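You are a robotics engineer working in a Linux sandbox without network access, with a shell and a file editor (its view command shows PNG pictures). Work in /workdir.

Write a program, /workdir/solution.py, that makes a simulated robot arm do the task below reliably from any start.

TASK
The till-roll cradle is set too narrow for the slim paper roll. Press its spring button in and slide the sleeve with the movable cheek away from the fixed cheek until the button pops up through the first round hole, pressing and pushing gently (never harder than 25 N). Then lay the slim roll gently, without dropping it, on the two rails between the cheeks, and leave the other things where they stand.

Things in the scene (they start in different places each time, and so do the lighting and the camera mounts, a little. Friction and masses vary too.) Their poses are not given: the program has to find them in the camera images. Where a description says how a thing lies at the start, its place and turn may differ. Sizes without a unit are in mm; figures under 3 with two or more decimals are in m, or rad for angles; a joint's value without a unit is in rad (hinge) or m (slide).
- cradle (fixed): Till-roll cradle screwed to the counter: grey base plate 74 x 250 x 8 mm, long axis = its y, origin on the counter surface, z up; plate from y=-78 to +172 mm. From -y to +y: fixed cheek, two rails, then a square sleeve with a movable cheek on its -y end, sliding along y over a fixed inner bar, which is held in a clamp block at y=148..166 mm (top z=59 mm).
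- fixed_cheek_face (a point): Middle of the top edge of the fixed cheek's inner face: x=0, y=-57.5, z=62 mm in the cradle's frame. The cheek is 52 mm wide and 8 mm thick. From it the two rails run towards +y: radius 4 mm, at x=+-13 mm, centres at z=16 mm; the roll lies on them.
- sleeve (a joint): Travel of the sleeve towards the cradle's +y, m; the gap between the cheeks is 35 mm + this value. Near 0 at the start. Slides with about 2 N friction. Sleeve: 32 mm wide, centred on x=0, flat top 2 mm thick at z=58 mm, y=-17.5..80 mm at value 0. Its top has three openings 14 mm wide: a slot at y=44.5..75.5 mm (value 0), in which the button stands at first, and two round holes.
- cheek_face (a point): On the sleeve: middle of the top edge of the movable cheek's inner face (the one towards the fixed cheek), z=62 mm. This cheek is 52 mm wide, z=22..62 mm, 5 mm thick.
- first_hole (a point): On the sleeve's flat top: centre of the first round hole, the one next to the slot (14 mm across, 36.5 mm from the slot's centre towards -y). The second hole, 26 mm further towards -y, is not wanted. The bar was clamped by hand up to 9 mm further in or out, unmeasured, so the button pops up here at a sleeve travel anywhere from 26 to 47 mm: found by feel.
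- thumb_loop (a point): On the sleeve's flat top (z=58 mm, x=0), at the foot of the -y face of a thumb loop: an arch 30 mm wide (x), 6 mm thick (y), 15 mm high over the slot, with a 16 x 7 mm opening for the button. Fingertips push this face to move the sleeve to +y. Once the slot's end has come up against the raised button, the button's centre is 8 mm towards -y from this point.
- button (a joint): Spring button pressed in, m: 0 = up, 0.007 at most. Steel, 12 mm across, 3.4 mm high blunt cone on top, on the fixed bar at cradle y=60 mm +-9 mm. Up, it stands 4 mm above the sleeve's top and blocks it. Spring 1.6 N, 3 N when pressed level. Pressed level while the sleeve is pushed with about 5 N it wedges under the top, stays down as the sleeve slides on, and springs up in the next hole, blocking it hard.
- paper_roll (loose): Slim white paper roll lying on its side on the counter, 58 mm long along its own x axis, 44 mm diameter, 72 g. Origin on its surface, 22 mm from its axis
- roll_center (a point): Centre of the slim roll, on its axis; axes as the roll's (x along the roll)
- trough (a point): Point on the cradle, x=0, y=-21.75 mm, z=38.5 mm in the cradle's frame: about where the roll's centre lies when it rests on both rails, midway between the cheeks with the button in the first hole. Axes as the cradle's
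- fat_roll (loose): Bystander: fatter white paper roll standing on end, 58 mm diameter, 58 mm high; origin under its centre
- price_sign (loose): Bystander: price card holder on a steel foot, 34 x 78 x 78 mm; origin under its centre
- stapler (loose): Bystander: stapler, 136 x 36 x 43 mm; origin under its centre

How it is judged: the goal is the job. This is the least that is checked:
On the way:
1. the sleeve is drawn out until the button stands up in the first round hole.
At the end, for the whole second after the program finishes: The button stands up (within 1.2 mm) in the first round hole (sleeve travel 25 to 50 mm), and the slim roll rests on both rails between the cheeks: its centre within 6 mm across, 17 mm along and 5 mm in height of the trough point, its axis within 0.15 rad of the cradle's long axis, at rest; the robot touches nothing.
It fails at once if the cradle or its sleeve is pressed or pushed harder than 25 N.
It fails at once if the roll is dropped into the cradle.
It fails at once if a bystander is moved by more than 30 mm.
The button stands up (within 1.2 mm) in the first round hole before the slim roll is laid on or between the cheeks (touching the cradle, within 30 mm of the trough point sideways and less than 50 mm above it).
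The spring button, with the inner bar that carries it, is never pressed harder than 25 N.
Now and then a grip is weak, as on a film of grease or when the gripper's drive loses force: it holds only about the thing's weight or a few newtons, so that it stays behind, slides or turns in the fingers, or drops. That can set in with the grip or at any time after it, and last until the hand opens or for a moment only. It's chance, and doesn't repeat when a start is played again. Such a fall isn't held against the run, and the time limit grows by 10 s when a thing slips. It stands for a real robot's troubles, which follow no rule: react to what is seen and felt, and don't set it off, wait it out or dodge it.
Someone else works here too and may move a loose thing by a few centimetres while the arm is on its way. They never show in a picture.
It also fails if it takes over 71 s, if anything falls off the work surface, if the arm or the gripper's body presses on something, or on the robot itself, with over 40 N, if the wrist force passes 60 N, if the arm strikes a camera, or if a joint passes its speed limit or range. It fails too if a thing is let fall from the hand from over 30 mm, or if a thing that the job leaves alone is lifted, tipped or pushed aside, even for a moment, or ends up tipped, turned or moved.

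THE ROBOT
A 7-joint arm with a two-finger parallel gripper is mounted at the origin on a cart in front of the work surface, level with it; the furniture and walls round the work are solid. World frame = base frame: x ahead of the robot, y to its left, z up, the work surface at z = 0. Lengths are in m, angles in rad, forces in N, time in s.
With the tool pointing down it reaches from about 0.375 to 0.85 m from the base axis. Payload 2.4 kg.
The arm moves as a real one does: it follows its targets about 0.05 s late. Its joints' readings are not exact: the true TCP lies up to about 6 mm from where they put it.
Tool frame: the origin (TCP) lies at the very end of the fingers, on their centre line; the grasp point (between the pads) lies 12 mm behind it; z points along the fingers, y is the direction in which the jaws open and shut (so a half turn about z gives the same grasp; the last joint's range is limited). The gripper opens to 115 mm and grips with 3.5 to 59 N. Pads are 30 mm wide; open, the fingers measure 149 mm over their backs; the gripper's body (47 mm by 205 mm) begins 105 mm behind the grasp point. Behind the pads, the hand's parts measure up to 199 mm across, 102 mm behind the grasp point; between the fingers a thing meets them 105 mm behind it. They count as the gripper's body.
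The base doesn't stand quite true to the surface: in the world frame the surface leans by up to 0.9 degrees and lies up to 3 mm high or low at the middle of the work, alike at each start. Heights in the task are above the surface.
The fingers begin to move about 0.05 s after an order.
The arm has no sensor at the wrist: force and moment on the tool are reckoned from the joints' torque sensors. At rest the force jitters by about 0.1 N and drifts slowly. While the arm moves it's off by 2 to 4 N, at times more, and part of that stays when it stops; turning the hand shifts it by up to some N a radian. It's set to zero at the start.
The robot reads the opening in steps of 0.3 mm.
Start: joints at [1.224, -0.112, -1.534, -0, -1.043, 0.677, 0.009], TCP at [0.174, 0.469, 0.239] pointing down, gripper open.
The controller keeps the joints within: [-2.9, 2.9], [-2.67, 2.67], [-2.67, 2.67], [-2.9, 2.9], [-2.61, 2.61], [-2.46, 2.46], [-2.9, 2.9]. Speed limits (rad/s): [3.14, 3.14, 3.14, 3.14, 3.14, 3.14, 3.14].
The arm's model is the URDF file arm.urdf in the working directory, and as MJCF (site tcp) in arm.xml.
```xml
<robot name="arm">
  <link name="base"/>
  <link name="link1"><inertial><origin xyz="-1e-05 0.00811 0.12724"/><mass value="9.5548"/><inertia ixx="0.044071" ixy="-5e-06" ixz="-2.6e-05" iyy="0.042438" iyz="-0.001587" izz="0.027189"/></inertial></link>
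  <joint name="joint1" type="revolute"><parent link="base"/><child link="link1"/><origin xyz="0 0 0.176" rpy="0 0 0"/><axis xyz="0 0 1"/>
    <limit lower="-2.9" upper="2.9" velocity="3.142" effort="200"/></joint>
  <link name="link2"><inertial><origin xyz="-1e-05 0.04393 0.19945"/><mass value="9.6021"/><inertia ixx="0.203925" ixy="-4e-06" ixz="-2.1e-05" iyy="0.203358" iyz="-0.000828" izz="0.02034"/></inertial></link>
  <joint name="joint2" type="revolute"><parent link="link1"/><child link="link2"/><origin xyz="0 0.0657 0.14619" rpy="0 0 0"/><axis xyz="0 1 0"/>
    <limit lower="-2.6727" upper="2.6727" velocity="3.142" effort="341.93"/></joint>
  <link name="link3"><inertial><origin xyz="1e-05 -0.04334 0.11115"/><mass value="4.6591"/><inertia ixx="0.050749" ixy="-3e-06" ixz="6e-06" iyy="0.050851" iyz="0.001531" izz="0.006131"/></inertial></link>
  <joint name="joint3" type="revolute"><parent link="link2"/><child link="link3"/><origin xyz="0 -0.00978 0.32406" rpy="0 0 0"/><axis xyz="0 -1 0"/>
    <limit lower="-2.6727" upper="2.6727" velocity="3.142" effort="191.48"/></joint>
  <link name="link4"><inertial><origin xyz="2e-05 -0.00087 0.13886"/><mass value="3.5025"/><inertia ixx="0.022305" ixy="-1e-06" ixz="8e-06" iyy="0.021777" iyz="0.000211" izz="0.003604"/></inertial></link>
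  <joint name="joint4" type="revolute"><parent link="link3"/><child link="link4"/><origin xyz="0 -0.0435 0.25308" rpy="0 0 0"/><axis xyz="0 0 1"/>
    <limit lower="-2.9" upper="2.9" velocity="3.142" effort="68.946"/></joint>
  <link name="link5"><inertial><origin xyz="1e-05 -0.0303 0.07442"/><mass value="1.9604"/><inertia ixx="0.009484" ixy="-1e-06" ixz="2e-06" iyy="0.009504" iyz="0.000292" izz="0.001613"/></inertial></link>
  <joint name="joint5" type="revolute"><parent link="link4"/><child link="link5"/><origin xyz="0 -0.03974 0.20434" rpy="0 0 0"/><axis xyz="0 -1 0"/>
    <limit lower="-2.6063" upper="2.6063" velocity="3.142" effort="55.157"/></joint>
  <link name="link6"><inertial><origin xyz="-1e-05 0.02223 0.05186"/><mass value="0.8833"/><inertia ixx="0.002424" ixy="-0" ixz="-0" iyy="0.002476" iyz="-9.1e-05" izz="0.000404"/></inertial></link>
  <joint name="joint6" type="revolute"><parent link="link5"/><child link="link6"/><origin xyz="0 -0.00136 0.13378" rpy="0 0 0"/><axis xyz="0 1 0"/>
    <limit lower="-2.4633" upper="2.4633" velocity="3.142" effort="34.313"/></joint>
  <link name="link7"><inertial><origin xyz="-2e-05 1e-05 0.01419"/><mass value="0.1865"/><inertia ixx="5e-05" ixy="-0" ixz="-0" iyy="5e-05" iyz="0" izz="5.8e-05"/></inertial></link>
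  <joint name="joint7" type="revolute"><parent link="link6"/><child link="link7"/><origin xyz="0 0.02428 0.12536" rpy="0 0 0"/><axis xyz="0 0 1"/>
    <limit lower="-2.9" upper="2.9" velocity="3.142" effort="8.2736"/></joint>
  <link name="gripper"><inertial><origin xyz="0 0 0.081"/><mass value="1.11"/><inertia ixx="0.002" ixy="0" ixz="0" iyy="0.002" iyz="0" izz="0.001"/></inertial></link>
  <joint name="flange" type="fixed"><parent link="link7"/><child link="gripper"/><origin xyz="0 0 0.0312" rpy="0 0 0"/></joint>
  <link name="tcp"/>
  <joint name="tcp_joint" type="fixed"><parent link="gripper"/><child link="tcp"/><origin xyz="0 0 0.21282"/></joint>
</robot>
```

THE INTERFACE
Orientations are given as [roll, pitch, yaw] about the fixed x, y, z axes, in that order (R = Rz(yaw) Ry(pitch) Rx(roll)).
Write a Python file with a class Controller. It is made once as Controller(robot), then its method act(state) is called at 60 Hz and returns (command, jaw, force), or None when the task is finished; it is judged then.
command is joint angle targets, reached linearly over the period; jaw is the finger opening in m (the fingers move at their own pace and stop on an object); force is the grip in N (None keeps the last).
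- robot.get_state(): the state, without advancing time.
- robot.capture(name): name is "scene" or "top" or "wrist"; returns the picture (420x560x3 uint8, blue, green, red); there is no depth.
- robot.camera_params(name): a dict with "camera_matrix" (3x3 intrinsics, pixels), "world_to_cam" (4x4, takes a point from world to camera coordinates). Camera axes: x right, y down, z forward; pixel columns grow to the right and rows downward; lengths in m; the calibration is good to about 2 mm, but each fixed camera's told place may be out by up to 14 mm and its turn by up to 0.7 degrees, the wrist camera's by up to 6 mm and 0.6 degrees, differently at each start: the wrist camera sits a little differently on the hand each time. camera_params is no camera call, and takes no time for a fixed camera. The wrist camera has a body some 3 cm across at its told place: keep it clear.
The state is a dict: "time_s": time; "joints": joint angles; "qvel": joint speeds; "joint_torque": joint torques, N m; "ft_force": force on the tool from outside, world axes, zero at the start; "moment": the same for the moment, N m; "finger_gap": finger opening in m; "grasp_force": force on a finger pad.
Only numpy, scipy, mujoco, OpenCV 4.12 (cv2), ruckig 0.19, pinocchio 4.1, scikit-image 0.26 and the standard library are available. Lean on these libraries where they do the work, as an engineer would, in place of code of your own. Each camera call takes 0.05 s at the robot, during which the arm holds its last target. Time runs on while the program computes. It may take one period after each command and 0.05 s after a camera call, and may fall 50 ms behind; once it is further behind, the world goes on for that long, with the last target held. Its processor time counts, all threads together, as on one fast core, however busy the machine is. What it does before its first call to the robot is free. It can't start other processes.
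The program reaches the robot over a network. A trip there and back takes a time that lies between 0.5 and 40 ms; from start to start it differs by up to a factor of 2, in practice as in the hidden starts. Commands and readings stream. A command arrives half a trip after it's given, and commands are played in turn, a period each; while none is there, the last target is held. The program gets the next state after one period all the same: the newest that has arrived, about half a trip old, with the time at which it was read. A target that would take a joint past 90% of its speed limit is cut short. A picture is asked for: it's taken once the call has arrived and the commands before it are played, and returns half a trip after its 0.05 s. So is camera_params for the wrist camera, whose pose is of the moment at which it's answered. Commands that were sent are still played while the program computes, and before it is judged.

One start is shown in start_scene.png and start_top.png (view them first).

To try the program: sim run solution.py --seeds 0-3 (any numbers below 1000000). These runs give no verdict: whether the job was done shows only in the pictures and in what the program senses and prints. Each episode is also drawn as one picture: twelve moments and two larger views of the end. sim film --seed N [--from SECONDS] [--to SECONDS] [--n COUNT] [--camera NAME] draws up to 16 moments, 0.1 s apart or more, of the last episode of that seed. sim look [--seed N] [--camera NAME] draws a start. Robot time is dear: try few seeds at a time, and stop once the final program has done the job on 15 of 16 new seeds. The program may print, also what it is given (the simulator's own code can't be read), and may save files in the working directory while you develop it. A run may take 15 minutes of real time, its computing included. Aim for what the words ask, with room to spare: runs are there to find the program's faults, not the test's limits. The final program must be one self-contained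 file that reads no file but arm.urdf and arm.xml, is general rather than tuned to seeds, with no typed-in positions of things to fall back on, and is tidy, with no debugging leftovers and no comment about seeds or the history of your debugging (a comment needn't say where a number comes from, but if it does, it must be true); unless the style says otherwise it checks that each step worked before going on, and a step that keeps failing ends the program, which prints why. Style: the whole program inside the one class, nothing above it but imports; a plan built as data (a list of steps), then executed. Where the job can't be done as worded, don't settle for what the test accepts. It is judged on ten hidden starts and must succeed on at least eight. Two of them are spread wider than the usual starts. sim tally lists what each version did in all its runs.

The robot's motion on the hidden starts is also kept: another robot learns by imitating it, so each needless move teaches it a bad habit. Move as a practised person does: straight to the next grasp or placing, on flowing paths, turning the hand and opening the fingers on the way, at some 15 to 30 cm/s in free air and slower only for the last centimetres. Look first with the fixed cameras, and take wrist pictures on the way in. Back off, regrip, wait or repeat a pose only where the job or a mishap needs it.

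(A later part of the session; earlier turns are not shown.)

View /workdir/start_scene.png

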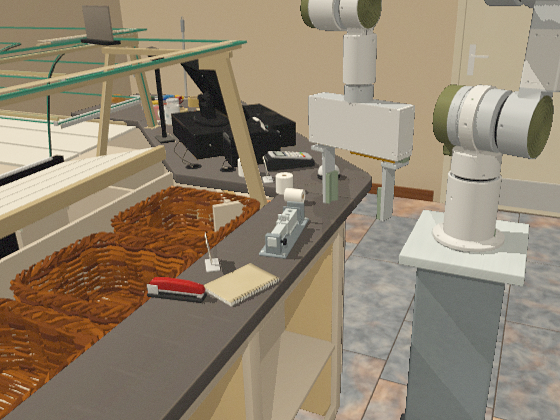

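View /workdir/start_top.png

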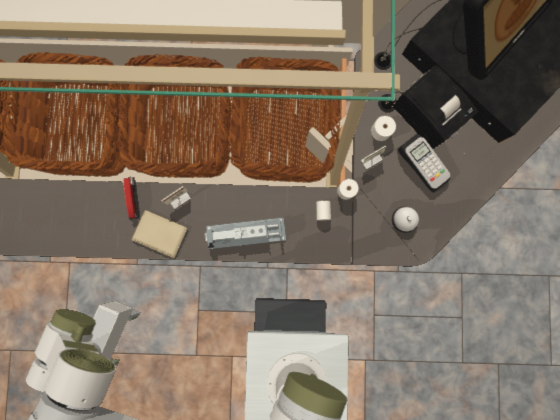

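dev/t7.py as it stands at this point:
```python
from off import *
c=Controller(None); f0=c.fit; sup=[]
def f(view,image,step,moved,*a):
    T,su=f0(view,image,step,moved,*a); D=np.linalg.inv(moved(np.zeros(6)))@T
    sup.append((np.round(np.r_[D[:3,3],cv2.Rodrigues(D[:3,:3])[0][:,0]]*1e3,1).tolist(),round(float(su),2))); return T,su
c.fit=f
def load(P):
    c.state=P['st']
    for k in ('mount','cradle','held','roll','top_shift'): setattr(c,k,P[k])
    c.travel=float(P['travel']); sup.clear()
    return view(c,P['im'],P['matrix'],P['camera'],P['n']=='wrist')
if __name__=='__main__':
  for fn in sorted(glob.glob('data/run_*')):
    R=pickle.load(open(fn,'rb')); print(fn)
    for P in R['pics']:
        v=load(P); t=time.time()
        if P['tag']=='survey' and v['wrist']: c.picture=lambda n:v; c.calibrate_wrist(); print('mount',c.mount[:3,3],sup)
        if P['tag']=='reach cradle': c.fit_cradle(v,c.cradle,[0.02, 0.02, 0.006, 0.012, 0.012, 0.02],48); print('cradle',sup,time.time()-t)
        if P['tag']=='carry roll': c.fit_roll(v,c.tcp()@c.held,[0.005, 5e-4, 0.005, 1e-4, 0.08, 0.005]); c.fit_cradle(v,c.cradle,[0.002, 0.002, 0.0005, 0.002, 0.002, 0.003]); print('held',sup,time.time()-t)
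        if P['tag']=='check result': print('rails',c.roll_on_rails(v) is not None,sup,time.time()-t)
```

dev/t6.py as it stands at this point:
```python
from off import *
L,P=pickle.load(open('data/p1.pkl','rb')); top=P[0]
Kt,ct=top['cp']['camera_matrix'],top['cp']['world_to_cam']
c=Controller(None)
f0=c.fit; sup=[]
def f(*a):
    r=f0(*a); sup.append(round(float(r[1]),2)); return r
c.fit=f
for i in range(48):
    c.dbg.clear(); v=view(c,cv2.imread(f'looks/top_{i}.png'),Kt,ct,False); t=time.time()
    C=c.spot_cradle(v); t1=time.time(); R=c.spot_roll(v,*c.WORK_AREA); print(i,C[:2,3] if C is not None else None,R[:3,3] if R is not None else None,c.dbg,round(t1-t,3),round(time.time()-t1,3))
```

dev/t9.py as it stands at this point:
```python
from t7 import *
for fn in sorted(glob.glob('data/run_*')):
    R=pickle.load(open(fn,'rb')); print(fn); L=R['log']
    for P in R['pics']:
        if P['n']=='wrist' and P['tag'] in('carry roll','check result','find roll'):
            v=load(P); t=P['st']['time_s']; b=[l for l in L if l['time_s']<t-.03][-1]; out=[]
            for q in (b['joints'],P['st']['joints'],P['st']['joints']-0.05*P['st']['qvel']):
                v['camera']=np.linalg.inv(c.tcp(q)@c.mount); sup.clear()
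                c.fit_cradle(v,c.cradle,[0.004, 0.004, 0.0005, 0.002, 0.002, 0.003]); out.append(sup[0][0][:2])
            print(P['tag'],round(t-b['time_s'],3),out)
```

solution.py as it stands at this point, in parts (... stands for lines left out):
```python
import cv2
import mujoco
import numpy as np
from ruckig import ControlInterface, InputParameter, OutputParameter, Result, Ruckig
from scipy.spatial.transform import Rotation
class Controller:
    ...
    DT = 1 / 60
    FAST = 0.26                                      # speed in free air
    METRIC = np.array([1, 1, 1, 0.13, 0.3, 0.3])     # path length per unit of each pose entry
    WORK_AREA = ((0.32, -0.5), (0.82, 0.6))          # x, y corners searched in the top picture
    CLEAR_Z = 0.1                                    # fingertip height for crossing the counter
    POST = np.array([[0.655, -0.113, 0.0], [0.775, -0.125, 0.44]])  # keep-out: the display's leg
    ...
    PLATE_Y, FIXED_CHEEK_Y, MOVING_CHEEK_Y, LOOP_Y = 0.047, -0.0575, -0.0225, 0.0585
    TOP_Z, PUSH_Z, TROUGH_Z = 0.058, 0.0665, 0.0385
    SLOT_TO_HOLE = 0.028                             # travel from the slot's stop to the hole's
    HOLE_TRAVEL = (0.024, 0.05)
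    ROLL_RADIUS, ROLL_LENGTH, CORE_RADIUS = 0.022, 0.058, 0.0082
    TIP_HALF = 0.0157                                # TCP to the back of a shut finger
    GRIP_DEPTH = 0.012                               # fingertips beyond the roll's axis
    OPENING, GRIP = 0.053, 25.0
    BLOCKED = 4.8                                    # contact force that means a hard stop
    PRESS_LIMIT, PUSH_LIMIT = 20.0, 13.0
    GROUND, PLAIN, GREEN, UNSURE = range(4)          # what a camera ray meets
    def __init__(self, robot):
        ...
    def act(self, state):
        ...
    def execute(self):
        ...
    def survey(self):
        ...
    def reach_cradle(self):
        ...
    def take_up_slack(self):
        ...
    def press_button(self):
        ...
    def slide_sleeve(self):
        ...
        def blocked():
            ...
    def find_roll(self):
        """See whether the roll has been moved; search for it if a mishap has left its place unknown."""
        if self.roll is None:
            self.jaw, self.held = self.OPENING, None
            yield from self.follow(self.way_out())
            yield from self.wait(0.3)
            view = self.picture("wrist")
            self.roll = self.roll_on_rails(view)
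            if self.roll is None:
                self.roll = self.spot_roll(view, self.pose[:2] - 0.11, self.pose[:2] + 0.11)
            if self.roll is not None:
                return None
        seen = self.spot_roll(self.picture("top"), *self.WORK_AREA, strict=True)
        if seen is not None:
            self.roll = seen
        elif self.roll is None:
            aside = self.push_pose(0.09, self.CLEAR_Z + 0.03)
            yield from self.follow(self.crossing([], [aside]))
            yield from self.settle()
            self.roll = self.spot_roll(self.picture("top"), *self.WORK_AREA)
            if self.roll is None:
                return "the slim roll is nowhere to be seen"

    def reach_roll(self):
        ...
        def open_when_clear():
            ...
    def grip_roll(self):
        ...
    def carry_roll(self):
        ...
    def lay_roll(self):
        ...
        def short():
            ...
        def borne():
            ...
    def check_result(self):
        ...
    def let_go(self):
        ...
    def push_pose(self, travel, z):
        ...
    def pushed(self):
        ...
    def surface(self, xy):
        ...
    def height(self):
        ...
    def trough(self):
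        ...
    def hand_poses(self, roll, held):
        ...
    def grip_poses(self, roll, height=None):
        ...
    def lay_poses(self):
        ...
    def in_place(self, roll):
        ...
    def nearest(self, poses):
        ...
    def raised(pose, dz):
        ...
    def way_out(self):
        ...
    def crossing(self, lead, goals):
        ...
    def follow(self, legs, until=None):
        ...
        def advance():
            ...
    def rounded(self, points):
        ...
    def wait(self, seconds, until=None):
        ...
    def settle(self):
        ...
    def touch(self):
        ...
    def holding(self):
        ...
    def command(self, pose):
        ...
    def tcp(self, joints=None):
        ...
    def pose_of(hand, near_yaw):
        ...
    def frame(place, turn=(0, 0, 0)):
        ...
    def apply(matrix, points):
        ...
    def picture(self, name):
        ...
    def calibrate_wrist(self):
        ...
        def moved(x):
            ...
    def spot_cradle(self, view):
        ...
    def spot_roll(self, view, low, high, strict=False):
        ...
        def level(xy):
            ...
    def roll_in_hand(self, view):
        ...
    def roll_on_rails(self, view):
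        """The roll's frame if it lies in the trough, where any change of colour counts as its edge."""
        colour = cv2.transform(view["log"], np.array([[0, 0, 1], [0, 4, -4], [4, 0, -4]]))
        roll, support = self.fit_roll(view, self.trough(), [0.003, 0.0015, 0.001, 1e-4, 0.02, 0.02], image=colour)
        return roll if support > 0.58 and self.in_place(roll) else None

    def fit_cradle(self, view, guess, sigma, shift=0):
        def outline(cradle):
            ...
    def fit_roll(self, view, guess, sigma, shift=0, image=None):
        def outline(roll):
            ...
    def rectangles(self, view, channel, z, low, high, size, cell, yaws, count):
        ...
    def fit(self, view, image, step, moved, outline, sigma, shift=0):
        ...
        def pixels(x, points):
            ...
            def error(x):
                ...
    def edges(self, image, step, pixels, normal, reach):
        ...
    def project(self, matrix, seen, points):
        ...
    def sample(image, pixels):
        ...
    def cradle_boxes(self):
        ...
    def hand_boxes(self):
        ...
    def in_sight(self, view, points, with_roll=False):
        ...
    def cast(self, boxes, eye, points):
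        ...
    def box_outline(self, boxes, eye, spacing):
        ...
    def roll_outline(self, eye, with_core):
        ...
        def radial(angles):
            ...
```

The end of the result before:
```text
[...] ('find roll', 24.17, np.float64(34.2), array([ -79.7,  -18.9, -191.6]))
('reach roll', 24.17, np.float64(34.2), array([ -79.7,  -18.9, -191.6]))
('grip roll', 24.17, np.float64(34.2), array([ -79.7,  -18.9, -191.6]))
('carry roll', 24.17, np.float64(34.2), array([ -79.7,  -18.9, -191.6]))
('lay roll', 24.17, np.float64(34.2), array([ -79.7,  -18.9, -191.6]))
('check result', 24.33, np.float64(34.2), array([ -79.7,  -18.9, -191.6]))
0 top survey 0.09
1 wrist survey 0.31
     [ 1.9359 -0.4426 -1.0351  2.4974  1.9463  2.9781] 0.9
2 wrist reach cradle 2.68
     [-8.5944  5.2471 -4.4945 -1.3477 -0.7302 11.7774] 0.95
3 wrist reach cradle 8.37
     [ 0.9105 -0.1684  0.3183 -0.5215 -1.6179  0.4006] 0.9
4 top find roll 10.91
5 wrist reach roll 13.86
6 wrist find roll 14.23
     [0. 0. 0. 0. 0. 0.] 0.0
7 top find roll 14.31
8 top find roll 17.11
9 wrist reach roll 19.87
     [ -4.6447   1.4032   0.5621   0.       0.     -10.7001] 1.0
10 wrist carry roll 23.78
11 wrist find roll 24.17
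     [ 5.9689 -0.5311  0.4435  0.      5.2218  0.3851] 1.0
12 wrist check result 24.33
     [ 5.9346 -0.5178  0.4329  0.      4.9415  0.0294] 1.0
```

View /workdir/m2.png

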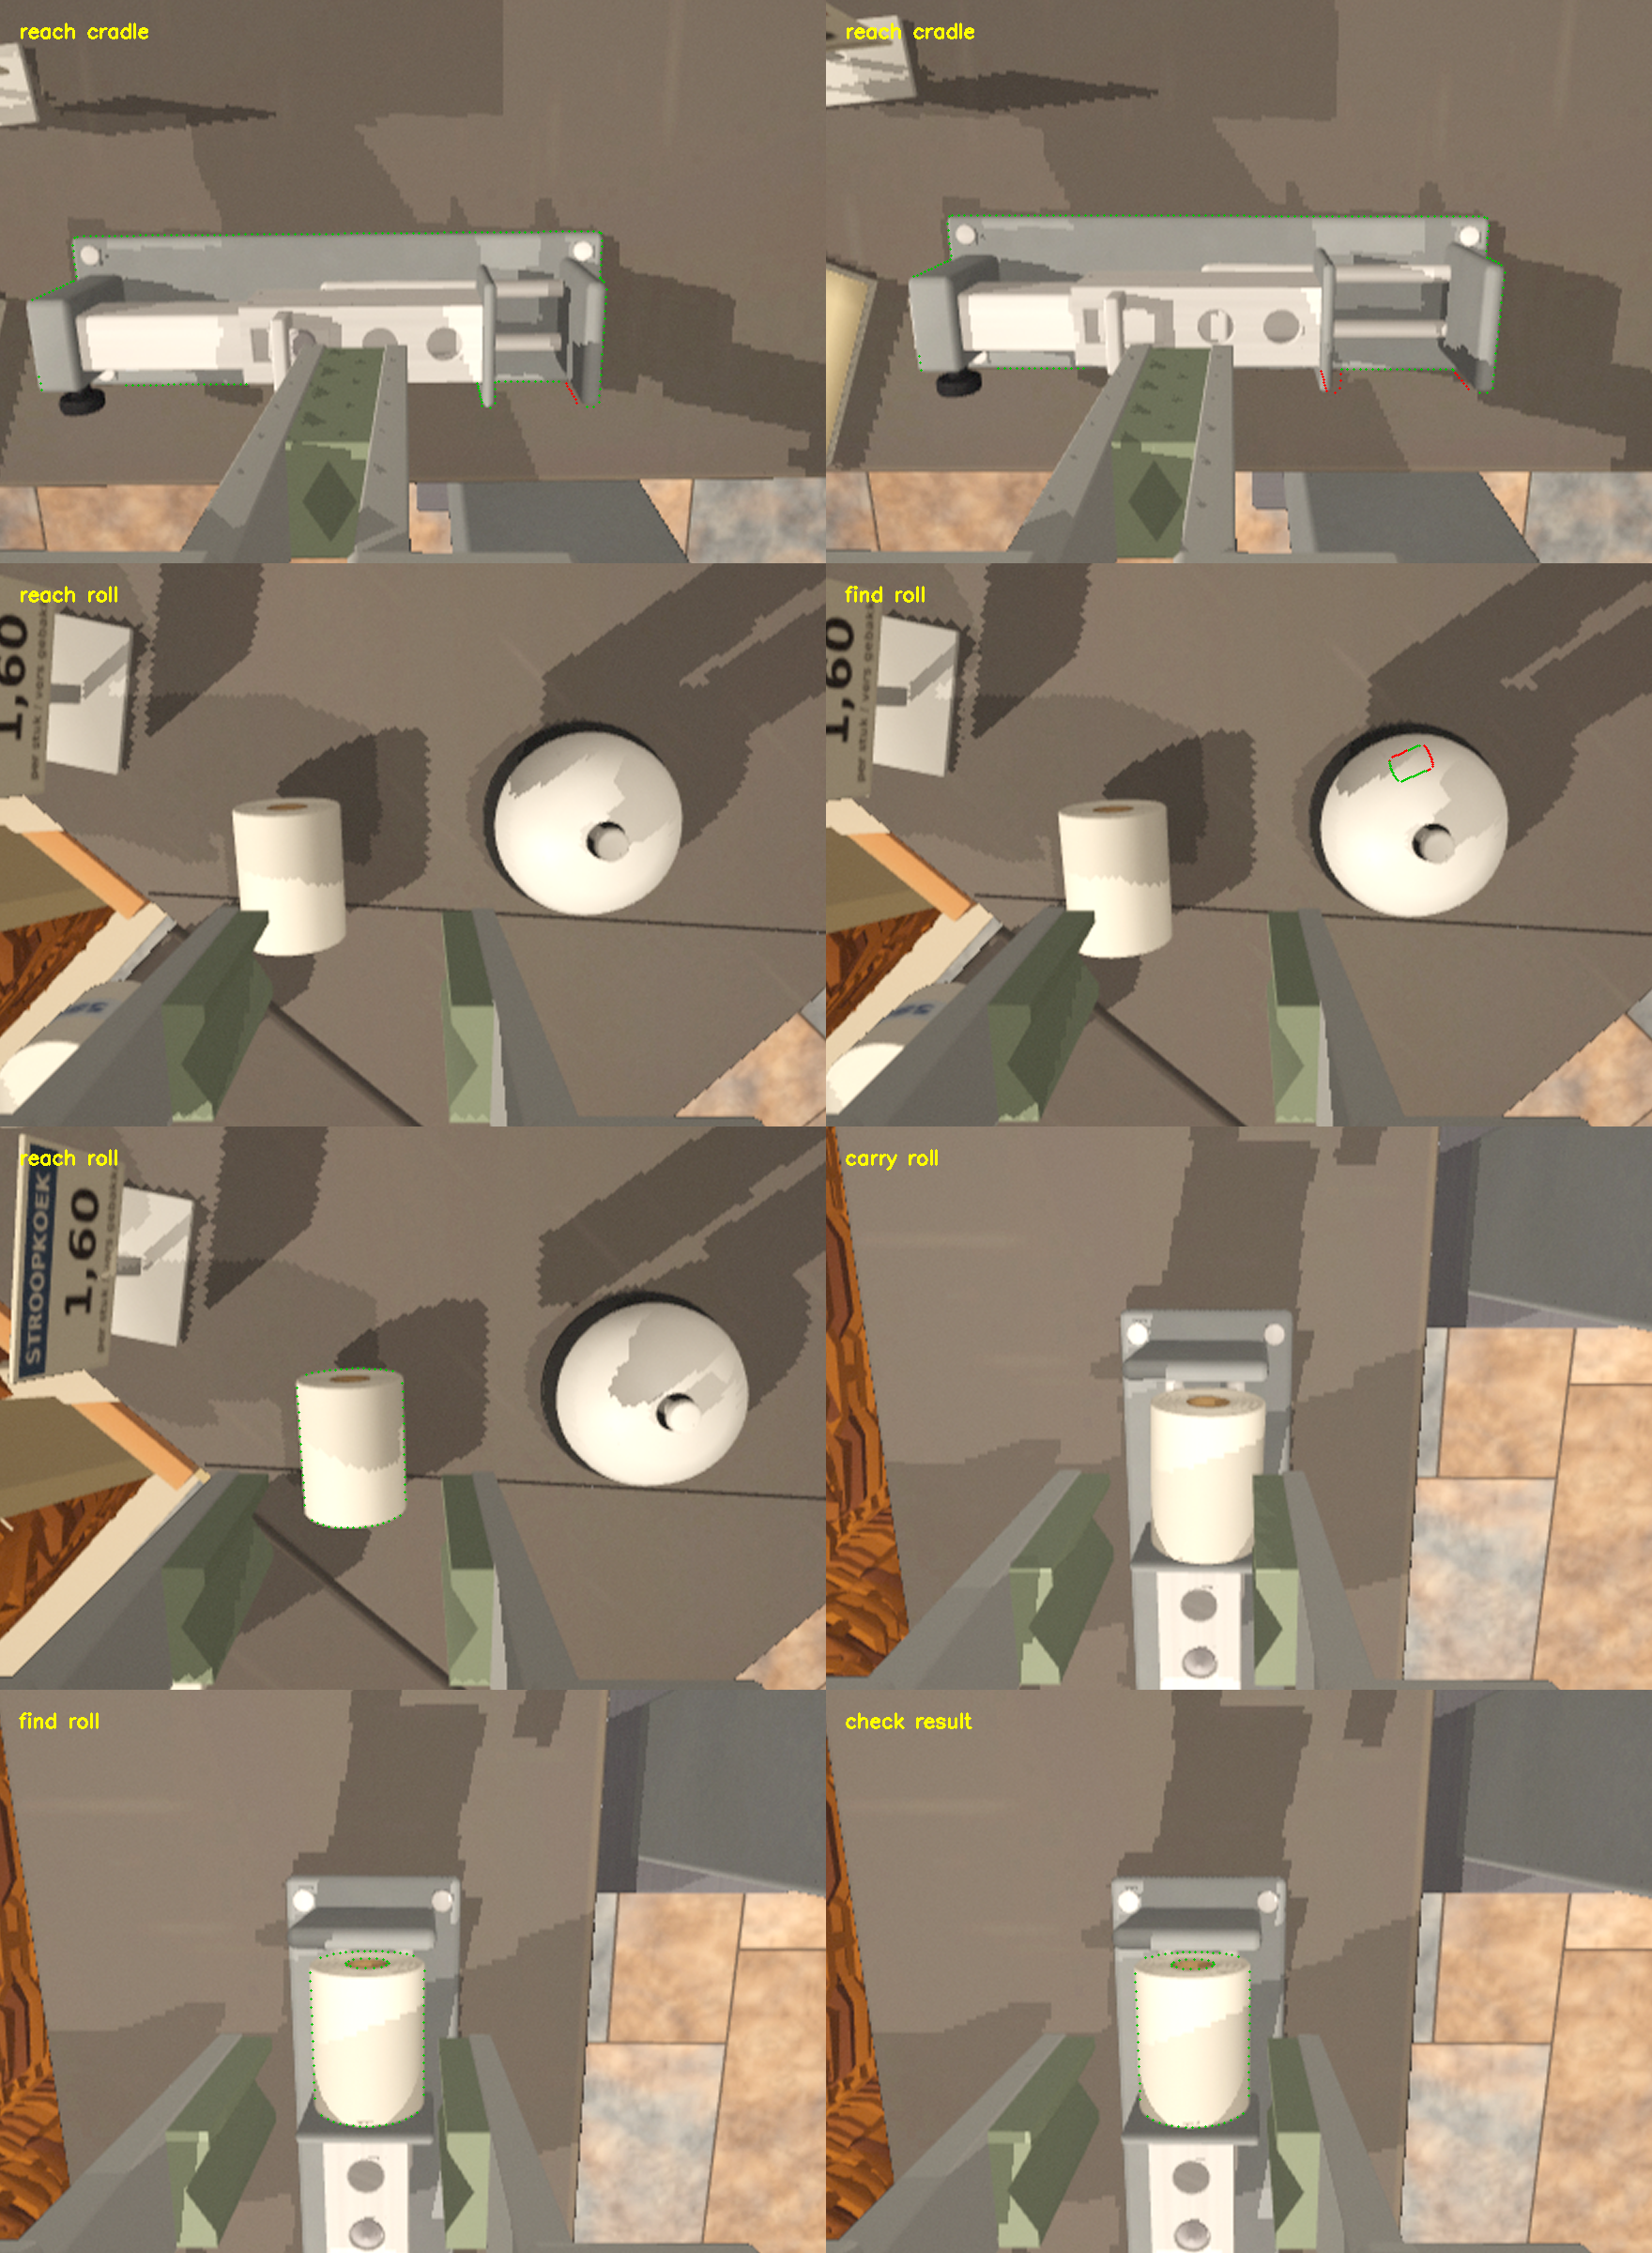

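```bash
cd /workdir; python3 - <<'E'
s=open('solution.py').read()
def rep(a,b):
    global s
    assert s.count(a)==1,(a,s.count(a)); s=s.replace(a,b)
rep('''        seen = self.spot_roll(self.picture("top"), *self.WORK_AREA, strict=True)
''','''        area = self.WORK_AREA if self.roll is None else (self.roll[:2, 3] - 0.11, self.roll[:2, 3] + 0.11)
        seen = self.spot_roll(self.picture("top"), *area, strict=True)
''')
open('solution.py','w').write(s)
E
for s in $(seq 48 147); do f=$(sim look --seed $s --camera top | awk '{print $2}'); mv $f looks/top_$s.png; done
for s in $(seq 48 87); do f=$(sim look --seed $s --camera wrist | awk '{print $2}'); mv $f looks/wrist_$s.png; done
cat > dev/t10.py <<'E'
from t7 import *
L,P=pickle.load(open('data/p1.pkl','rb')); top=P[0]; w=P[1]
Kt,ct=top['cp']['camera_matrix'],top['cp']['world_to_cam']
ims=[]; Cs=[]; Rs=[]; ms=[]
r0=c.rectangles
def rr(*a):
    r=r0(*a); ms.append(r[0][2]); return r
c.rectangles=rr
for i in range(148):
    im=cv2.imread(f'looks/top_{i}.png'); v=view(c,im,Kt,ct,False); C=c.cradle=c.spot_cradle(v); R=c.spot_roll(v,*c.WORK_AREA)
    if C is None or R is None: print(i,'none',C is None); continue
    Cs.append([*C[:2,3],np.arctan2(C[1,0],C[0,0])]); Rs.append(R[:2,3])
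    g=np.stack(np.meshgrid(np.arange(-.065,.065,.0012),np.arange(-.065,.065,.0012),[0],indexing='ij'),-1)[:,:,0]
    k=c.sample(im,c.project(Kt,ct@R,g)); cv2.putText(k,str(i),(3,12),0,.4,(0,255,255)); ims.append(k)
print(np.min(Cs,0),np.max(Cs,0),np.min(Rs,0),np.max(Rs,0),'cradle match',min(ms[::2]))
while len(ims)%15: ims.append(ims[0]*0)
cv2.imwrite('m.png',np.vstack([np.hstack(ims[i:i+15]) for i in range(0,len(ims),15)]))
c.state=w['st']; out=[]; rng=np.random.default_rng(0)
for f in sorted(glob.glob('looks/wrist_*')):
    res=[]
    for k in range(3):
        cam=c.frame(rng.normal(0,.002,3),rng.normal(0,.003,3))@w['cp']['world_to_cam']
        v=view(c,cv2.imread(f),w['cp']['camera_matrix'],cam,True); c.picture=lambda n:v; sup.clear(); c.calibrate_wrist(); res.append(sup[0][1])
    out.append(min(res))
print('pad support',np.sort(out)[:6])
for fn in sorted(glob.glob('data/run_*'))[3:]:
    for P in pickle.load(open(fn,'rb'))['pics']:
        if P['n']=='wrist' and P['tag']!='survey':
            v=load(P); e=c.tcp()[:2,3]; r=c.spot_roll(v,e-.11,e+.11); s1=[a[1] for a in sup]; sup.clear(); o=c.roll_on_rails(v)
            print(P['tag'].ljust(14),'counter',r is not None,s1,'rails',o is not None,sup[0][1])
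E
python3 dev/t10.py
```

View /workdir/m.png

```text
[ 0.4204 -0.0549 -0.2286] [0.591  0.215  0.2355] [ 0.409  -0.2863] [ 0.6736 -0.0259] cradle match 0.8202254
pad support [0.78 0.82 0.83 0.84 0.86 0.86]
reach cradle   counter False [0.42, 0.54, 0.0] rails False 0.58
reach roll     counter True [1.0] rails False 0.0
carry roll     counter False [0.4, 0.27, 0.24] rails False 0.18
check result   counter False [0.34, 0.25, 0.27] rails True 0.97
reach cradle   counter False [0.26, 0.39, 0.24] rails False 0.38
reach roll     counter True [1.0] rails False 0.36
carry roll     counter False [0.41, 0.31, 0.25] rails False 0.33
check result   counter False [0.46, 0.28, 0.26] rails True 1.0
reach cradle   counter False [0.34, 0.39, 0.23] rails False 0.17
reach roll     counter True [1.0] rails False 0.0
carry roll     counter False [0.2, 0.12, 0.3] rails False 0.21
check result   counter False [0.39, 0.39, 0.31] rails True 0.88
reach cradle   counter False [0.55, 0.0, 0.33] rails False 0.16
reach roll     counter True [1.0] rails False 0.0
carry roll     counter False [0.38, 0.3, 0.24] rails False 0.13
check result   counter False [0.69, 0.41, 0.69] rails True 1.0
reach cradle   counter False [0.45, 0.34, 0.52] rails False 0.2
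reach roll     counter True [0.99] rails False 0.0
find roll      counter True [1.0] rails False 0.0
reach roll     counter True [1.0] rails False 0.0
carry roll     counter False [0.22, 0.0, 0.6] rails False 0.12
check result   counter False [0.45, 0.43, 0.4] rails True 0.77
reach cradle   counter False [0.27, 0.43, 0.34] rails False 0.22
reach roll     counter True [0.98] rails False 0.0
find roll      counter True [0.98] rails False 0.25
reach roll     counter True [0.33, 1.0] rails False 0.0
carry roll     counter False [0.41, 0.36, 0.27] rails False 0.25
check result   counter False [0.27, 0.58, 0.28] rails True 0.97
reach cradle   counter False [0.61, 0.16, 0.54] rails False 0.3
reach cradle   counter False [0.56, 0.44, 0.47] rails True 0.83
reach roll     counter True [1.0] rails False 0.0
find roll      counter True [1.0] rails False 0.0
reach roll     counter True [1.0] rails False 0.0
carry roll     counter False [0.6, 0.6, 0.33] rails False 0.48
find roll      counter False [0.53, 0.5, 0.0] rails True 1.0
check result   counter False [0.53, 0.44, 0.45] rails True 1.0
```

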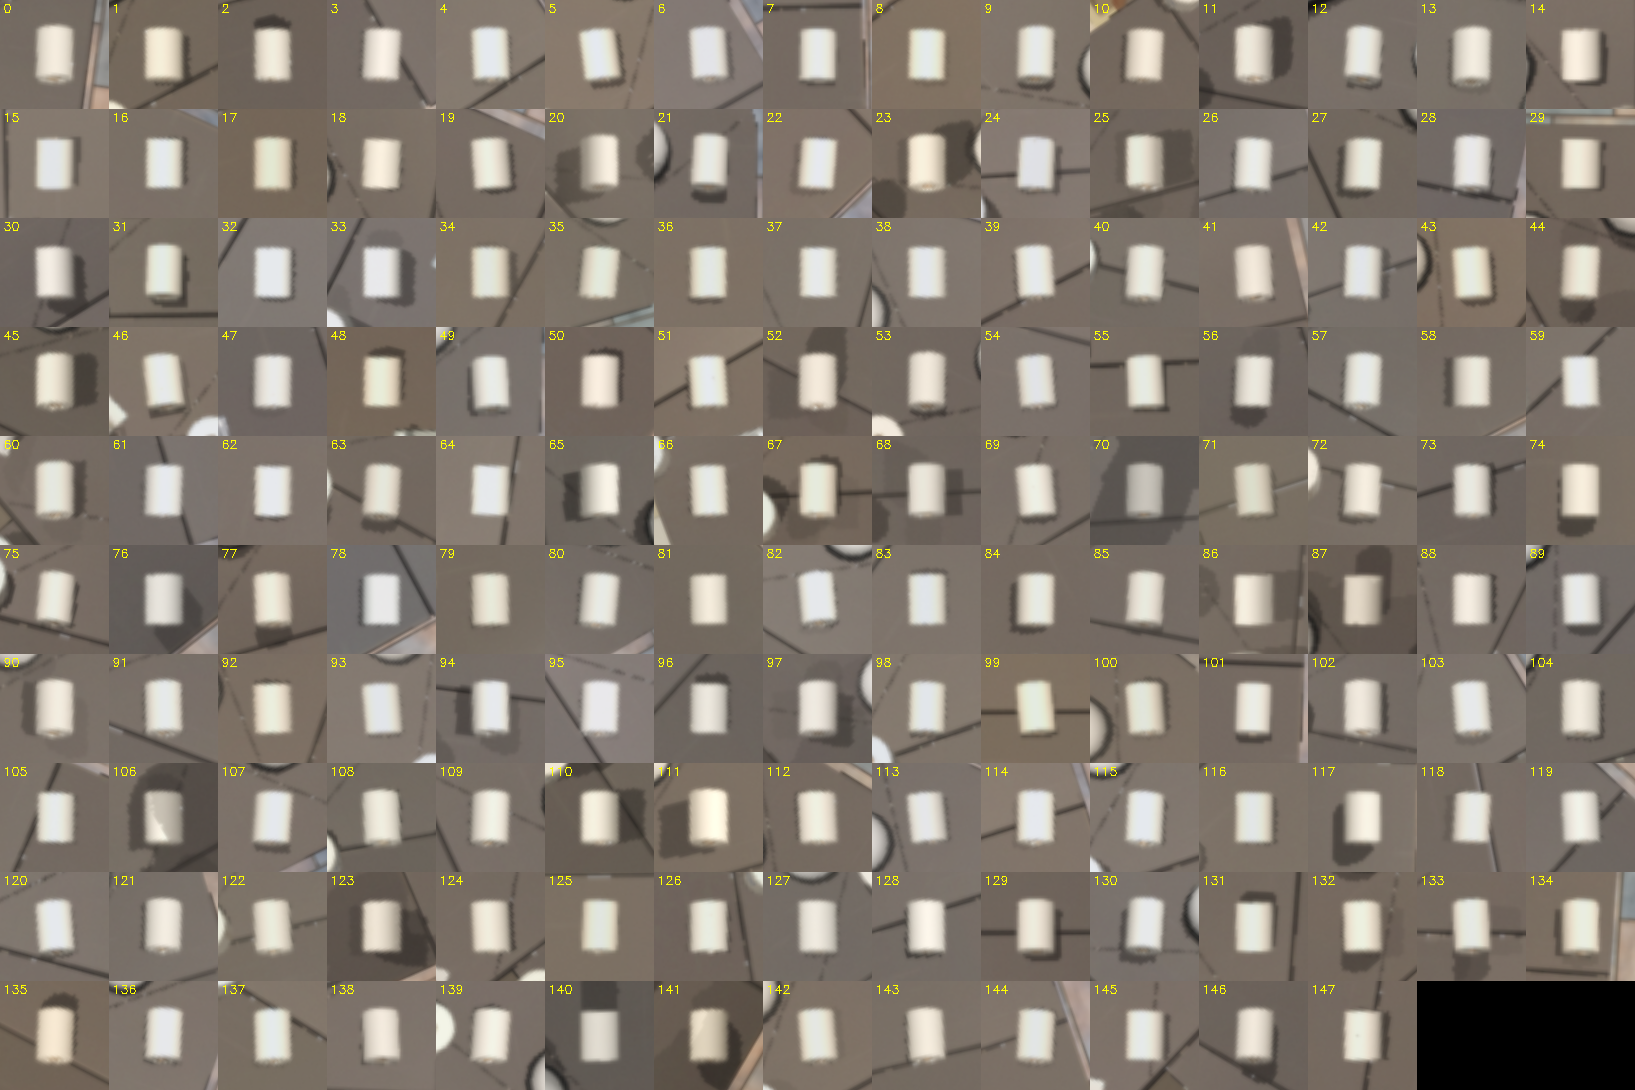

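```bash
cd /workdir; sed -i 's/support > 0.58 and self.in_place/support > 0.62 and self.in_place/' solution.py; sed -n 1,400p solution.py; awk 'length>120{print FILENAME": "FNR": "length}' solution.py; wc -l solution.py
```

```text
import cv2
import mujoco
import numpy as np
from ruckig import ControlInterface, InputParameter, OutputParameter, Result, Ruckig
from scipy.spatial.transform import Rotation


class Controller:
    """Widens the till-roll cradle to its first hole, then lays the slim roll on its rails.

    A hand pose is (x, y, z, yaw, tilt about world x, tilt about world y). Steps are generators
    that yield once per control period and return None, or the reason why they failed.
    """

    DT = 1 / 60
    FAST = 0.26                                      # speed in free air
    METRIC = np.array([1, 1, 1, 0.13, 0.3, 0.3])     # path length per unit of each pose entry
    WORK_AREA = ((0.32, -0.5), (0.82, 0.6))          # x, y corners searched in the top picture
    CLEAR_Z = 0.1                                    # fingertip height for crossing the counter
    POST = np.array([[0.655, -0.113, 0.0], [0.775, -0.125, 0.44]])  # keep-out: the display's leg

    # Cradle, in its own frame; y values are for sleeve travel 0.
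    PLATE_Y, FIXED_CHEEK_Y, MOVING_CHEEK_Y, LOOP_Y = 0.047, -0.0575, -0.0225, 0.0585
    TOP_Z, PUSH_Z, TROUGH_Z = 0.058, 0.0665, 0.0385
    SLOT_TO_HOLE = 0.028                             # travel from the slot's stop to the hole's
    HOLE_TRAVEL = (0.024, 0.05)

    ROLL_RADIUS, ROLL_LENGTH, CORE_RADIUS = 0.022, 0.058, 0.0082
    TIP_HALF = 0.0157                                # TCP to the back of a shut finger
    GRIP_DEPTH = 0.012                               # fingertips beyond the roll's axis
    OPENING, GRIP = 0.053, 25.0
    BLOCKED = 4.8                                    # contact force that means a hard stop
    PRESS_LIMIT, PUSH_LIMIT = 20.0, 13.0

    GROUND, PLAIN, GREEN, UNSURE = range(4)          # what a camera ray meets

    def __init__(self, robot):
        cv2.setNumThreads(1)
        self.model = mujoco.MjModel.from_xml_path("arm.xml")
        self.data = mujoco.MjData(self.model)
        self.robot = robot
        self.jaw, self.force = 0.115, self.GRIP
        self.state = self.joints = self.pose = None
        self.mount = self.wrist_matrix = None        # wrist camera on the hand
        self.top_shift = np.zeros(3)                 # wrist camera's word minus top camera's
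        self.cradle, self.travel = None, 0.0
        self.roll = self.held = None                 # roll's frame in the world, and in the hand
        self.looked_in_vain = []                     # places where the wrist camera saw no roll
        self.plan = [
            # name, action, step to go back to if it fails, tries
            ("survey", self.survey, "survey", 3),
            ("reach cradle", self.reach_cradle, "reach cradle", 3),
            ("take up slack", self.take_up_slack, "reach cradle", 3),
            ("press button", self.press_button, "reach cradle", 3),
            ("slide sleeve", self.slide_sleeve, "reach cradle", 3),
            ("find roll", self.find_roll, "find roll", 2),
            ("reach roll", self.reach_roll, "find roll", 4),
            ("grip roll", self.grip_roll, "find roll", 4),
            ("carry roll", self.carry_roll, "find roll", 4),
            ("lay roll", self.lay_roll, "carry roll", 3),
            ("check result", self.check_result, "find roll", 3),
        ]
        self.run = self.execute()

    def act(self, state):
        self.state = state
        if self.joints is None:
            self.joints = np.array(state["joints"])
            self.pose = self.pose_of(self.tcp(), -np.pi)
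        try:
            next(self.run)
        except StopIteration:
            return None
        return self.joints, self.jaw, self.force

    def execute(self):
        names = [step[0] for step in self.plan]
        failures = dict.fromkeys(names, 0)
        index = 0
        while index < len(self.plan):
            name, action, go_back_to, tries = self.plan[index]
            fault = yield from action()
            if fault is None:
                index += 1
                continue
            failures[name] += 1
            print(f"{self.state['time_s']:.1f} s, {name}: {fault}")
            if failures[name] == tries:
                print(f"Giving up: '{name}' failed {tries} times.")
                return
            index = names.index(go_back_to)
        print(f"Done: sleeve at {1000 * self.travel:.1f} mm, roll on the rails.")

    # ---------------------------------------------------------------- steps: the sleeve

    def survey(self):
        """Find cradle and roll from above, and the wrist camera's true seat from the pads."""
        yield
        top = self.picture("top")
        self.cradle = self.spot_cradle(top)
        if self.cradle is None:
            return "no cradle in the top picture"
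        self.roll = self.spot_roll(top, *self.WORK_AREA)
        if not self.calibrate_wrist():
            return "finger pads not found in the wrist picture"

    def reach_cradle(self):
        """Shut the fingers on the way to the thumb loop and measure the cradle from above it."""
        self.jaw = 0.0
        hover = self.push_pose(self.travel - 0.008, self.CLEAR_Z + 0.015)
        yield from self.follow(self.way_out() + [(hover, self.FAST)])
        yield from self.settle()
        sigma = [0.02, 0.02, 0.006, 0.012, 0.012, 0.02]
        cradle, support = self.fit_cradle(self.picture("wrist"), self.cradle, sigma, 48)
        if support < 0.6:
            return "cradle not recognised in the wrist picture"
        shift = cradle[:3, 3] - self.cradle[:3, 3]
        self.top_shift += shift
        if self.roll is not None:
            self.roll[:3, 3] += shift
        self.cradle = cradle

    def take_up_slack(self):
        """Push the loop until the raised button stops the sleeve."""
        start = self.travel
        route = [(self.push_pose(start - 0.005, self.PUSH_Z + 0.015), 0.12),
                 (self.push_pose(start - 0.005, self.PUSH_Z), 0.05),
                 (self.push_pose(start - 0.002, self.PUSH_Z), 0.025),
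                 (self.push_pose(self.HOLE_TRAVEL[1], self.PUSH_Z), 0.013)]
        stopped = yield from self.follow(route, lambda: self.touch() > self.BLOCKED)
        travel, height = self.pushed()
        if not stopped:
            return "the button never stopped the sleeve"
        if travel < start - 0.004 or height > self.PUSH_Z + 0.004:
            return "the fingers met something before the loop"
        self.travel = travel

    def press_button(self):
        """Ease the push, which would jam the button, and press it level with the sleeve's top."""
        if self.travel > self.HOLE_TRAVEL[0]:
            return None
        eased = self.travel - 0.0025
        yield from self.follow([(self.push_pose(eased, self.PUSH_Z), 0.04)])
        yield from self.wait(0.8, lambda: self.touch() < 3)
        landed = yield from self.follow([(self.push_pose(eased, self.TOP_Z - 0.008), 0.01)],
                                        lambda: self.touch() > self.BLOCKED)
        error = self.pushed()[1] - self.TOP_Z
        if not landed or abs(error) > 0.0045:
            return "the fingers did not land on the sleeve's top"
        self.cradle[2, 3] += error
        self.mount[2, 3] -= error

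    def slide_sleeve(self):
        """Push the button under the top, rise clear of the hole, and go on until it blocks."""
        start = self.travel
        if start > self.HOLE_TRAVEL[0]:
            return None
        hole = start + self.SLOT_TO_HOLE
        route = [(self.push_pose(start - 0.001, self.TOP_Z + 0.0003), 0.015),
                 (self.push_pose(start + 0.012, self.TOP_Z + 0.0003), 0.013),
                 (self.push_pose(start + 0.019, self.PUSH_Z), 0.022),
                 (self.push_pose(hole + 0.006, self.PUSH_Z), 0.01)]
        idle = np.array(self.state["ft_force"])

        def blocked():
            travel, height = self.pushed()
            if travel > hole - 0.004:
                return self.touch() > self.BLOCKED
            push = (idle - self.state["ft_force"]) @ self.cradle[:3, 1]
            pressing = height < self.TOP_Z + 0.003
            return push > self.PUSH_LIMIT or self.touch() > (self.PRESS_LIMIT if pressing else self.PUSH_LIMIT)

        stopped = yield from self.follow(route, blocked)
        self.travel = self.pushed()[0]
        if not stopped or abs(self.travel - hole) > 0.004:
            return f"no stop at the first hole (sleeve moved {1000 * (self.travel - start):.0f} mm)"

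    # ---------------------------------------------------------------- steps: the roll

    def find_roll(self):
        """See whether the roll has been moved; search for it if a mishap has left its place unknown."""
        if self.roll is None:
            self.jaw, self.held = self.OPENING, None
            yield from self.follow(self.way_out())
            yield from self.wait(0.3)
            view = self.picture("wrist")
            self.roll = self.roll_on_rails(view)
            if self.roll is None:
                self.roll = self.spot_roll(view, self.pose[:2] - 0.11, self.pose[:2] + 0.11)
            if self.roll is not None:
                return None
        area = self.WORK_AREA if self.roll is None else (self.roll[:2, 3] - 0.11, self.roll[:2, 3] + 0.11)
        seen = self.spot_roll(self.picture("top"), *area, strict=True)
        if seen is not None:
            self.roll = seen
        elif self.roll is None:
            aside = self.push_pose(0.09, self.CLEAR_Z + 0.03)
            yield from self.follow(self.crossing([], [aside]))
            yield from self.settle()
            self.roll = self.spot_roll(self.picture("top"), *self.WORK_AREA)
            if self.roll is None:
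                return "the slim roll is nowhere to be seen"

    def reach_roll(self):
        """Go above the roll, opening the fingers, and measure where it lies now."""
        def open_when_clear():
            if self.height() > 0.082:
                self.jaw = self.OPENING

        if self.in_place(self.roll):
            return None
        for _ in range(3):
            route = self.crossing(self.way_out(), self.grip_poses(self.roll, self.CLEAR_Z))
            yield from self.follow(route, open_when_clear)
            yield from self.settle()
            expected = self.roll[:2, 3]
            self.roll = self.spot_roll(self.picture("wrist"), expected - 0.09, expected + 0.09)
            if self.roll is None:
                self.looked_in_vain.append(expected)
                return "the roll is not under the hand"
            if np.linalg.norm(self.roll[:2, 3] - expected) < 0.05:
                return None
        return "the roll keeps moving"

    def grip_roll(self):
        """Come down round the roll and grip it across its middle."""
        if self.in_place(self.roll):
            return None
        grip = self.nearest(self.grip_poses(self.roll))
        self.roll = None
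        route = [(self.raised(grip, 0.065), 0.18), (self.raised(grip, 0.045), 0.12), (grip, 0.075)]
        if (yield from self.follow(route, lambda: self.touch() > 1.0)):
            return "a finger met something on the way down"
        yield from self.wait(0.3, lambda: self.tcp()[2, 3] < grip[2] + 0.004)
        self.jaw = 0.0
        yield from self.wait(0.5, lambda: self.state["finger_gap"] < 2 * self.ROLL_RADIUS + 0.001)
        yield from self.wait(0.15, lambda: self.state["grasp_force"] > 0.8 * self.GRIP)
        if abs(self.state["finger_gap"] - 2 * self.ROLL_RADIUS) > 0.004 or self.state["grasp_force"] < 0.5 * self.GRIP:
            yield from self.let_go()
            return "no firm grip"
        self.held = self.frame((0, 0, -self.GRIP_DEPTH))

    def carry_roll(self):
        """Bring the roll above the gap, and measure both it and the cheeks in one picture."""
        if self.held is None:
            return None
        hovers = [self.raised(pose, 0.066) for pose in self.lay_poses()]
        over_gap = np.linalg.norm(self.pose[:2] - hovers[0][:2]) < 0.02
        route = [(self.nearest(hovers), 0.1)] if over_gap else self.crossing(self.way_out(), hovers)
        if not (yield from self.follow(route, lambda: not self.holding())):
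            yield from self.settle()
            view = self.picture("wrist")
        if not self.holding():
            return "the roll slipped out"
        self.held = self.roll_in_hand(view)
        cradle, support = self.fit_cradle(view, self.cradle, [0.002, 0.002, 0.0005, 0.002, 0.002, 0.003])
        if support > 0.6:
            self.cradle = cradle

    def lay_roll(self):
        """Lower the roll, slowly past the cheeks' tops and onto the rails, and let go of it there."""
        if self.held is None:
            return None
        rest = self.nearest(self.lay_poses())
        heights_and_speeds = (0.051, 0.05), (0.041, 0.024), (0.016, 0.06), (0.005, 0.026), (-0.003, 0.011)
        lifts = [self.state["ft_force"][2]] * 5

        def short():
            return self.tcp()[2, 3] - rest[2]

        def borne():
            lifts.append(self.state["ft_force"][2])
            return np.mean(lifts[-3:]) - np.median(lifts) > (3.5 if short() < 0.003 else 6.5)

        yield from self.follow([(self.raised(rest, dz), speed) for dz, speed in heights_and_speeds],
                               lambda: borne() or not self.holding())
        if self.holding() and short() > 0.016:
            return "the roll caught on a cheek"
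        self.command(self.raised(self.pose, max(0.0, self.tcp()[2, 3] - self.pose[2] - 0.001)))
        yield from self.let_go()

    def check_result(self):
        """Withdraw, and see that the roll lies on the rails."""
        yield from self.follow(self.way_out())
        yield from self.settle()
        self.roll = self.roll_on_rails(self.picture("wrist"))
        if self.roll is None:
            return "the roll is not lying on the rails"

    def let_go(self):
        self.jaw, self.held = self.OPENING, None
        yield from self.wait(0.6, lambda: self.state["finger_gap"] > self.OPENING - 0.004)

    # ---------------------------------------------------------------- hand poses and routes

    def push_pose(self, travel, z):
        """Shut fingers with their back on the loop's face when the sleeve is at this travel."""
        place = self.frame((0, self.LOOP_Y + travel - self.TIP_HALF, z), (0, np.pi, 0))
        return self.pose_of(self.cradle @ place, -np.pi)

    def pushed(self):
        """Sleeve travel and fingertip height that the hand's measured place stands for."""
        _, y, z = self.apply(np.linalg.inv(self.cradle), self.tcp()[:3, 3])
        return y + self.TIP_HALF - self.LOOP_Y, z

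    def surface(self, xy):
        """Height of the counter, taken as the plane the cradle stands on."""
        normal, origin = self.cradle[:3, 2], self.cradle[:3, 3]
        return origin[2] - (np.asarray(xy) - origin[:2]) @ normal[:2] / normal[2]

    def height(self):
        place = self.tcp()[:3, 3]
        return place[2] - self.surface(place[:2])

    def trough(self):
        middle = (self.FIXED_CHEEK_Y + self.MOVING_CHEEK_Y + self.travel) / 2
        return self.cradle @ self.frame((0, middle, self.TROUGH_Z), (0, 0, np.pi / 2))

    def hand_poses(self, roll, held):
        """The hand poses, half a turn apart, that put the held roll there within joint 7's range."""
        poses = []
        for flip in ((np.pi, 0, 0), (0, np.pi, 0)):
            hand = roll @ self.frame((0, 0, 0), flip) @ np.linalg.inv(held)
            neutral = np.arctan2(hand[1, 3], hand[0, 3]) - np.pi
            poses.append(self.pose_of(hand, neutral))
        return [p for p in poses if abs(p[3] - neutral) < 2.7]

    def grip_poses(self, roll, height=None):
        poses = self.hand_poses(roll, self.frame((0, 0, -self.GRIP_DEPTH)))
        if height is None:
            return poses
        return [self.raised(p, self.surface(p[:2]) + height - p[2]) for p in poses]

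    def lay_poses(self):
        return self.hand_poses(self.trough(), self.held)

    def in_place(self, roll):
        inside = np.linalg.inv(self.trough()) @ roll
        return (np.abs(inside[:3, 3]) < (0.014, 0.005, 0.005)).all() and abs(inside[0, 0]) > np.cos(0.12)

    def nearest(self, poses):
        return min(poses, key=lambda pose: abs(pose[3] - self.pose[3]))

    @staticmethod
    def raised(pose, dz):
        return pose + (0, 0, dz, 0, 0, 0)

    def way_out(self):
        """Legs that take the hand up to crossing height, first off the loop if it leans on it."""
        if self.height() > self.CLEAR_Z - 0.01:
            return []
        start, legs = self.pose, []
        if self.state["finger_gap"] < 0.005 and self.touch() > 0.5:
            travel, z = self.pushed()
            start = self.push_pose(travel - 0.007, z + 0.004)
            legs = [(start, 0.05)]
        return legs + [(self.raised(start, self.surface(start[:2]) + self.CLEAR_Z - start[2]), 0.19)]

    def crossing(self, lead, goals):
        """The shortest route over the lead legs to one of the goals that keeps off the post."""
        start = lead[-1][0] if lead else self.pose
        rig = np.array([(x, y, z) for x in (-0.024, 0.024) for y in (-0.103, 0, 0.103) for z in (-0.117, -0.2)]
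                       + [(0, -0.045, 0), (0, 0.045, 0), self.mount[:3, 3] - (0.02, 0, 0)]) * (1, -1, -1)
        post = np.linspace(*self.POST, 40)
        options = []
        for goal in goals:
            for bow in (0.0, 0.04, 0.08):
                via = (start + goal) / 2 - (bow, 0, 0, 0, 0, 0)
                poses = np.vstack([np.linspace(start, via, 8), np.linspace(via, goal, 8), self.raised(goal, -0.08)])
                turns = Rotation.from_euler("z", poses[:, 3:4]).as_matrix()
                points = (rig @ turns.transpose(0, 2, 1) + poses[:, None, :3]).reshape(-1, 1, 3)
                room = np.linalg.norm(points - post, axis=2).min(1).reshape(len(poses), -1).min(1)
                turn = abs(goal[3] - start[3])
                cost = 0.1 * turn + bow + 2 * np.maximum(0.05 - room, 0).sum()
                options.append((cost, [(via, self.FAST)] * bool(bow) + [(goal, self.FAST)]))
        return lead + min(options, key=lambda option: option[0])[1]

    # ---------------------------------------------------------------- motion and feel

    def follow(self, legs, until=None):
        """Flow through legs of (pose, top speed), corners rounded; True if `until` cut it short."""
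        if not legs:
            return False
        path, marks = self.rounded([self.pose] + [pose for pose, _ in legs])
        along = np.r_[0, np.cumsum(np.linalg.norm(np.diff(path, axis=0) * self.METRIC, axis=1))]
        acceleration, jerk = 0.9, 7.0
        ends, speeds = along[marks], np.array([speed for _, speed in legs])
        lengths = np.diff(ends, prepend=0)
        reachable = np.minimum(speeds, 0.9 * np.minimum(np.cbrt(lengths ** 2 * jerk), np.sqrt(lengths * acceleration)))
        end_speeds = np.minimum(reachable, np.r_[reachable[1:], 0])
        timer, now, then = Ruckig(1, self.DT), InputParameter(1), OutputParameter(1)
        now.current_position, now.max_acceleration, now.max_jerk = [0.0], [acceleration], [jerk]

        def advance():
            result = timer.update(now, then)
            then.pass_to_input(now)
            self.command(np.array([np.interp(then.new_position[0], along, entry) for entry in path.T]))
            return result == Result.Working

        for end, speed, end_speed in zip(ends, speeds, end_speeds):
solution.py: 599: 121
756 solution.py
```

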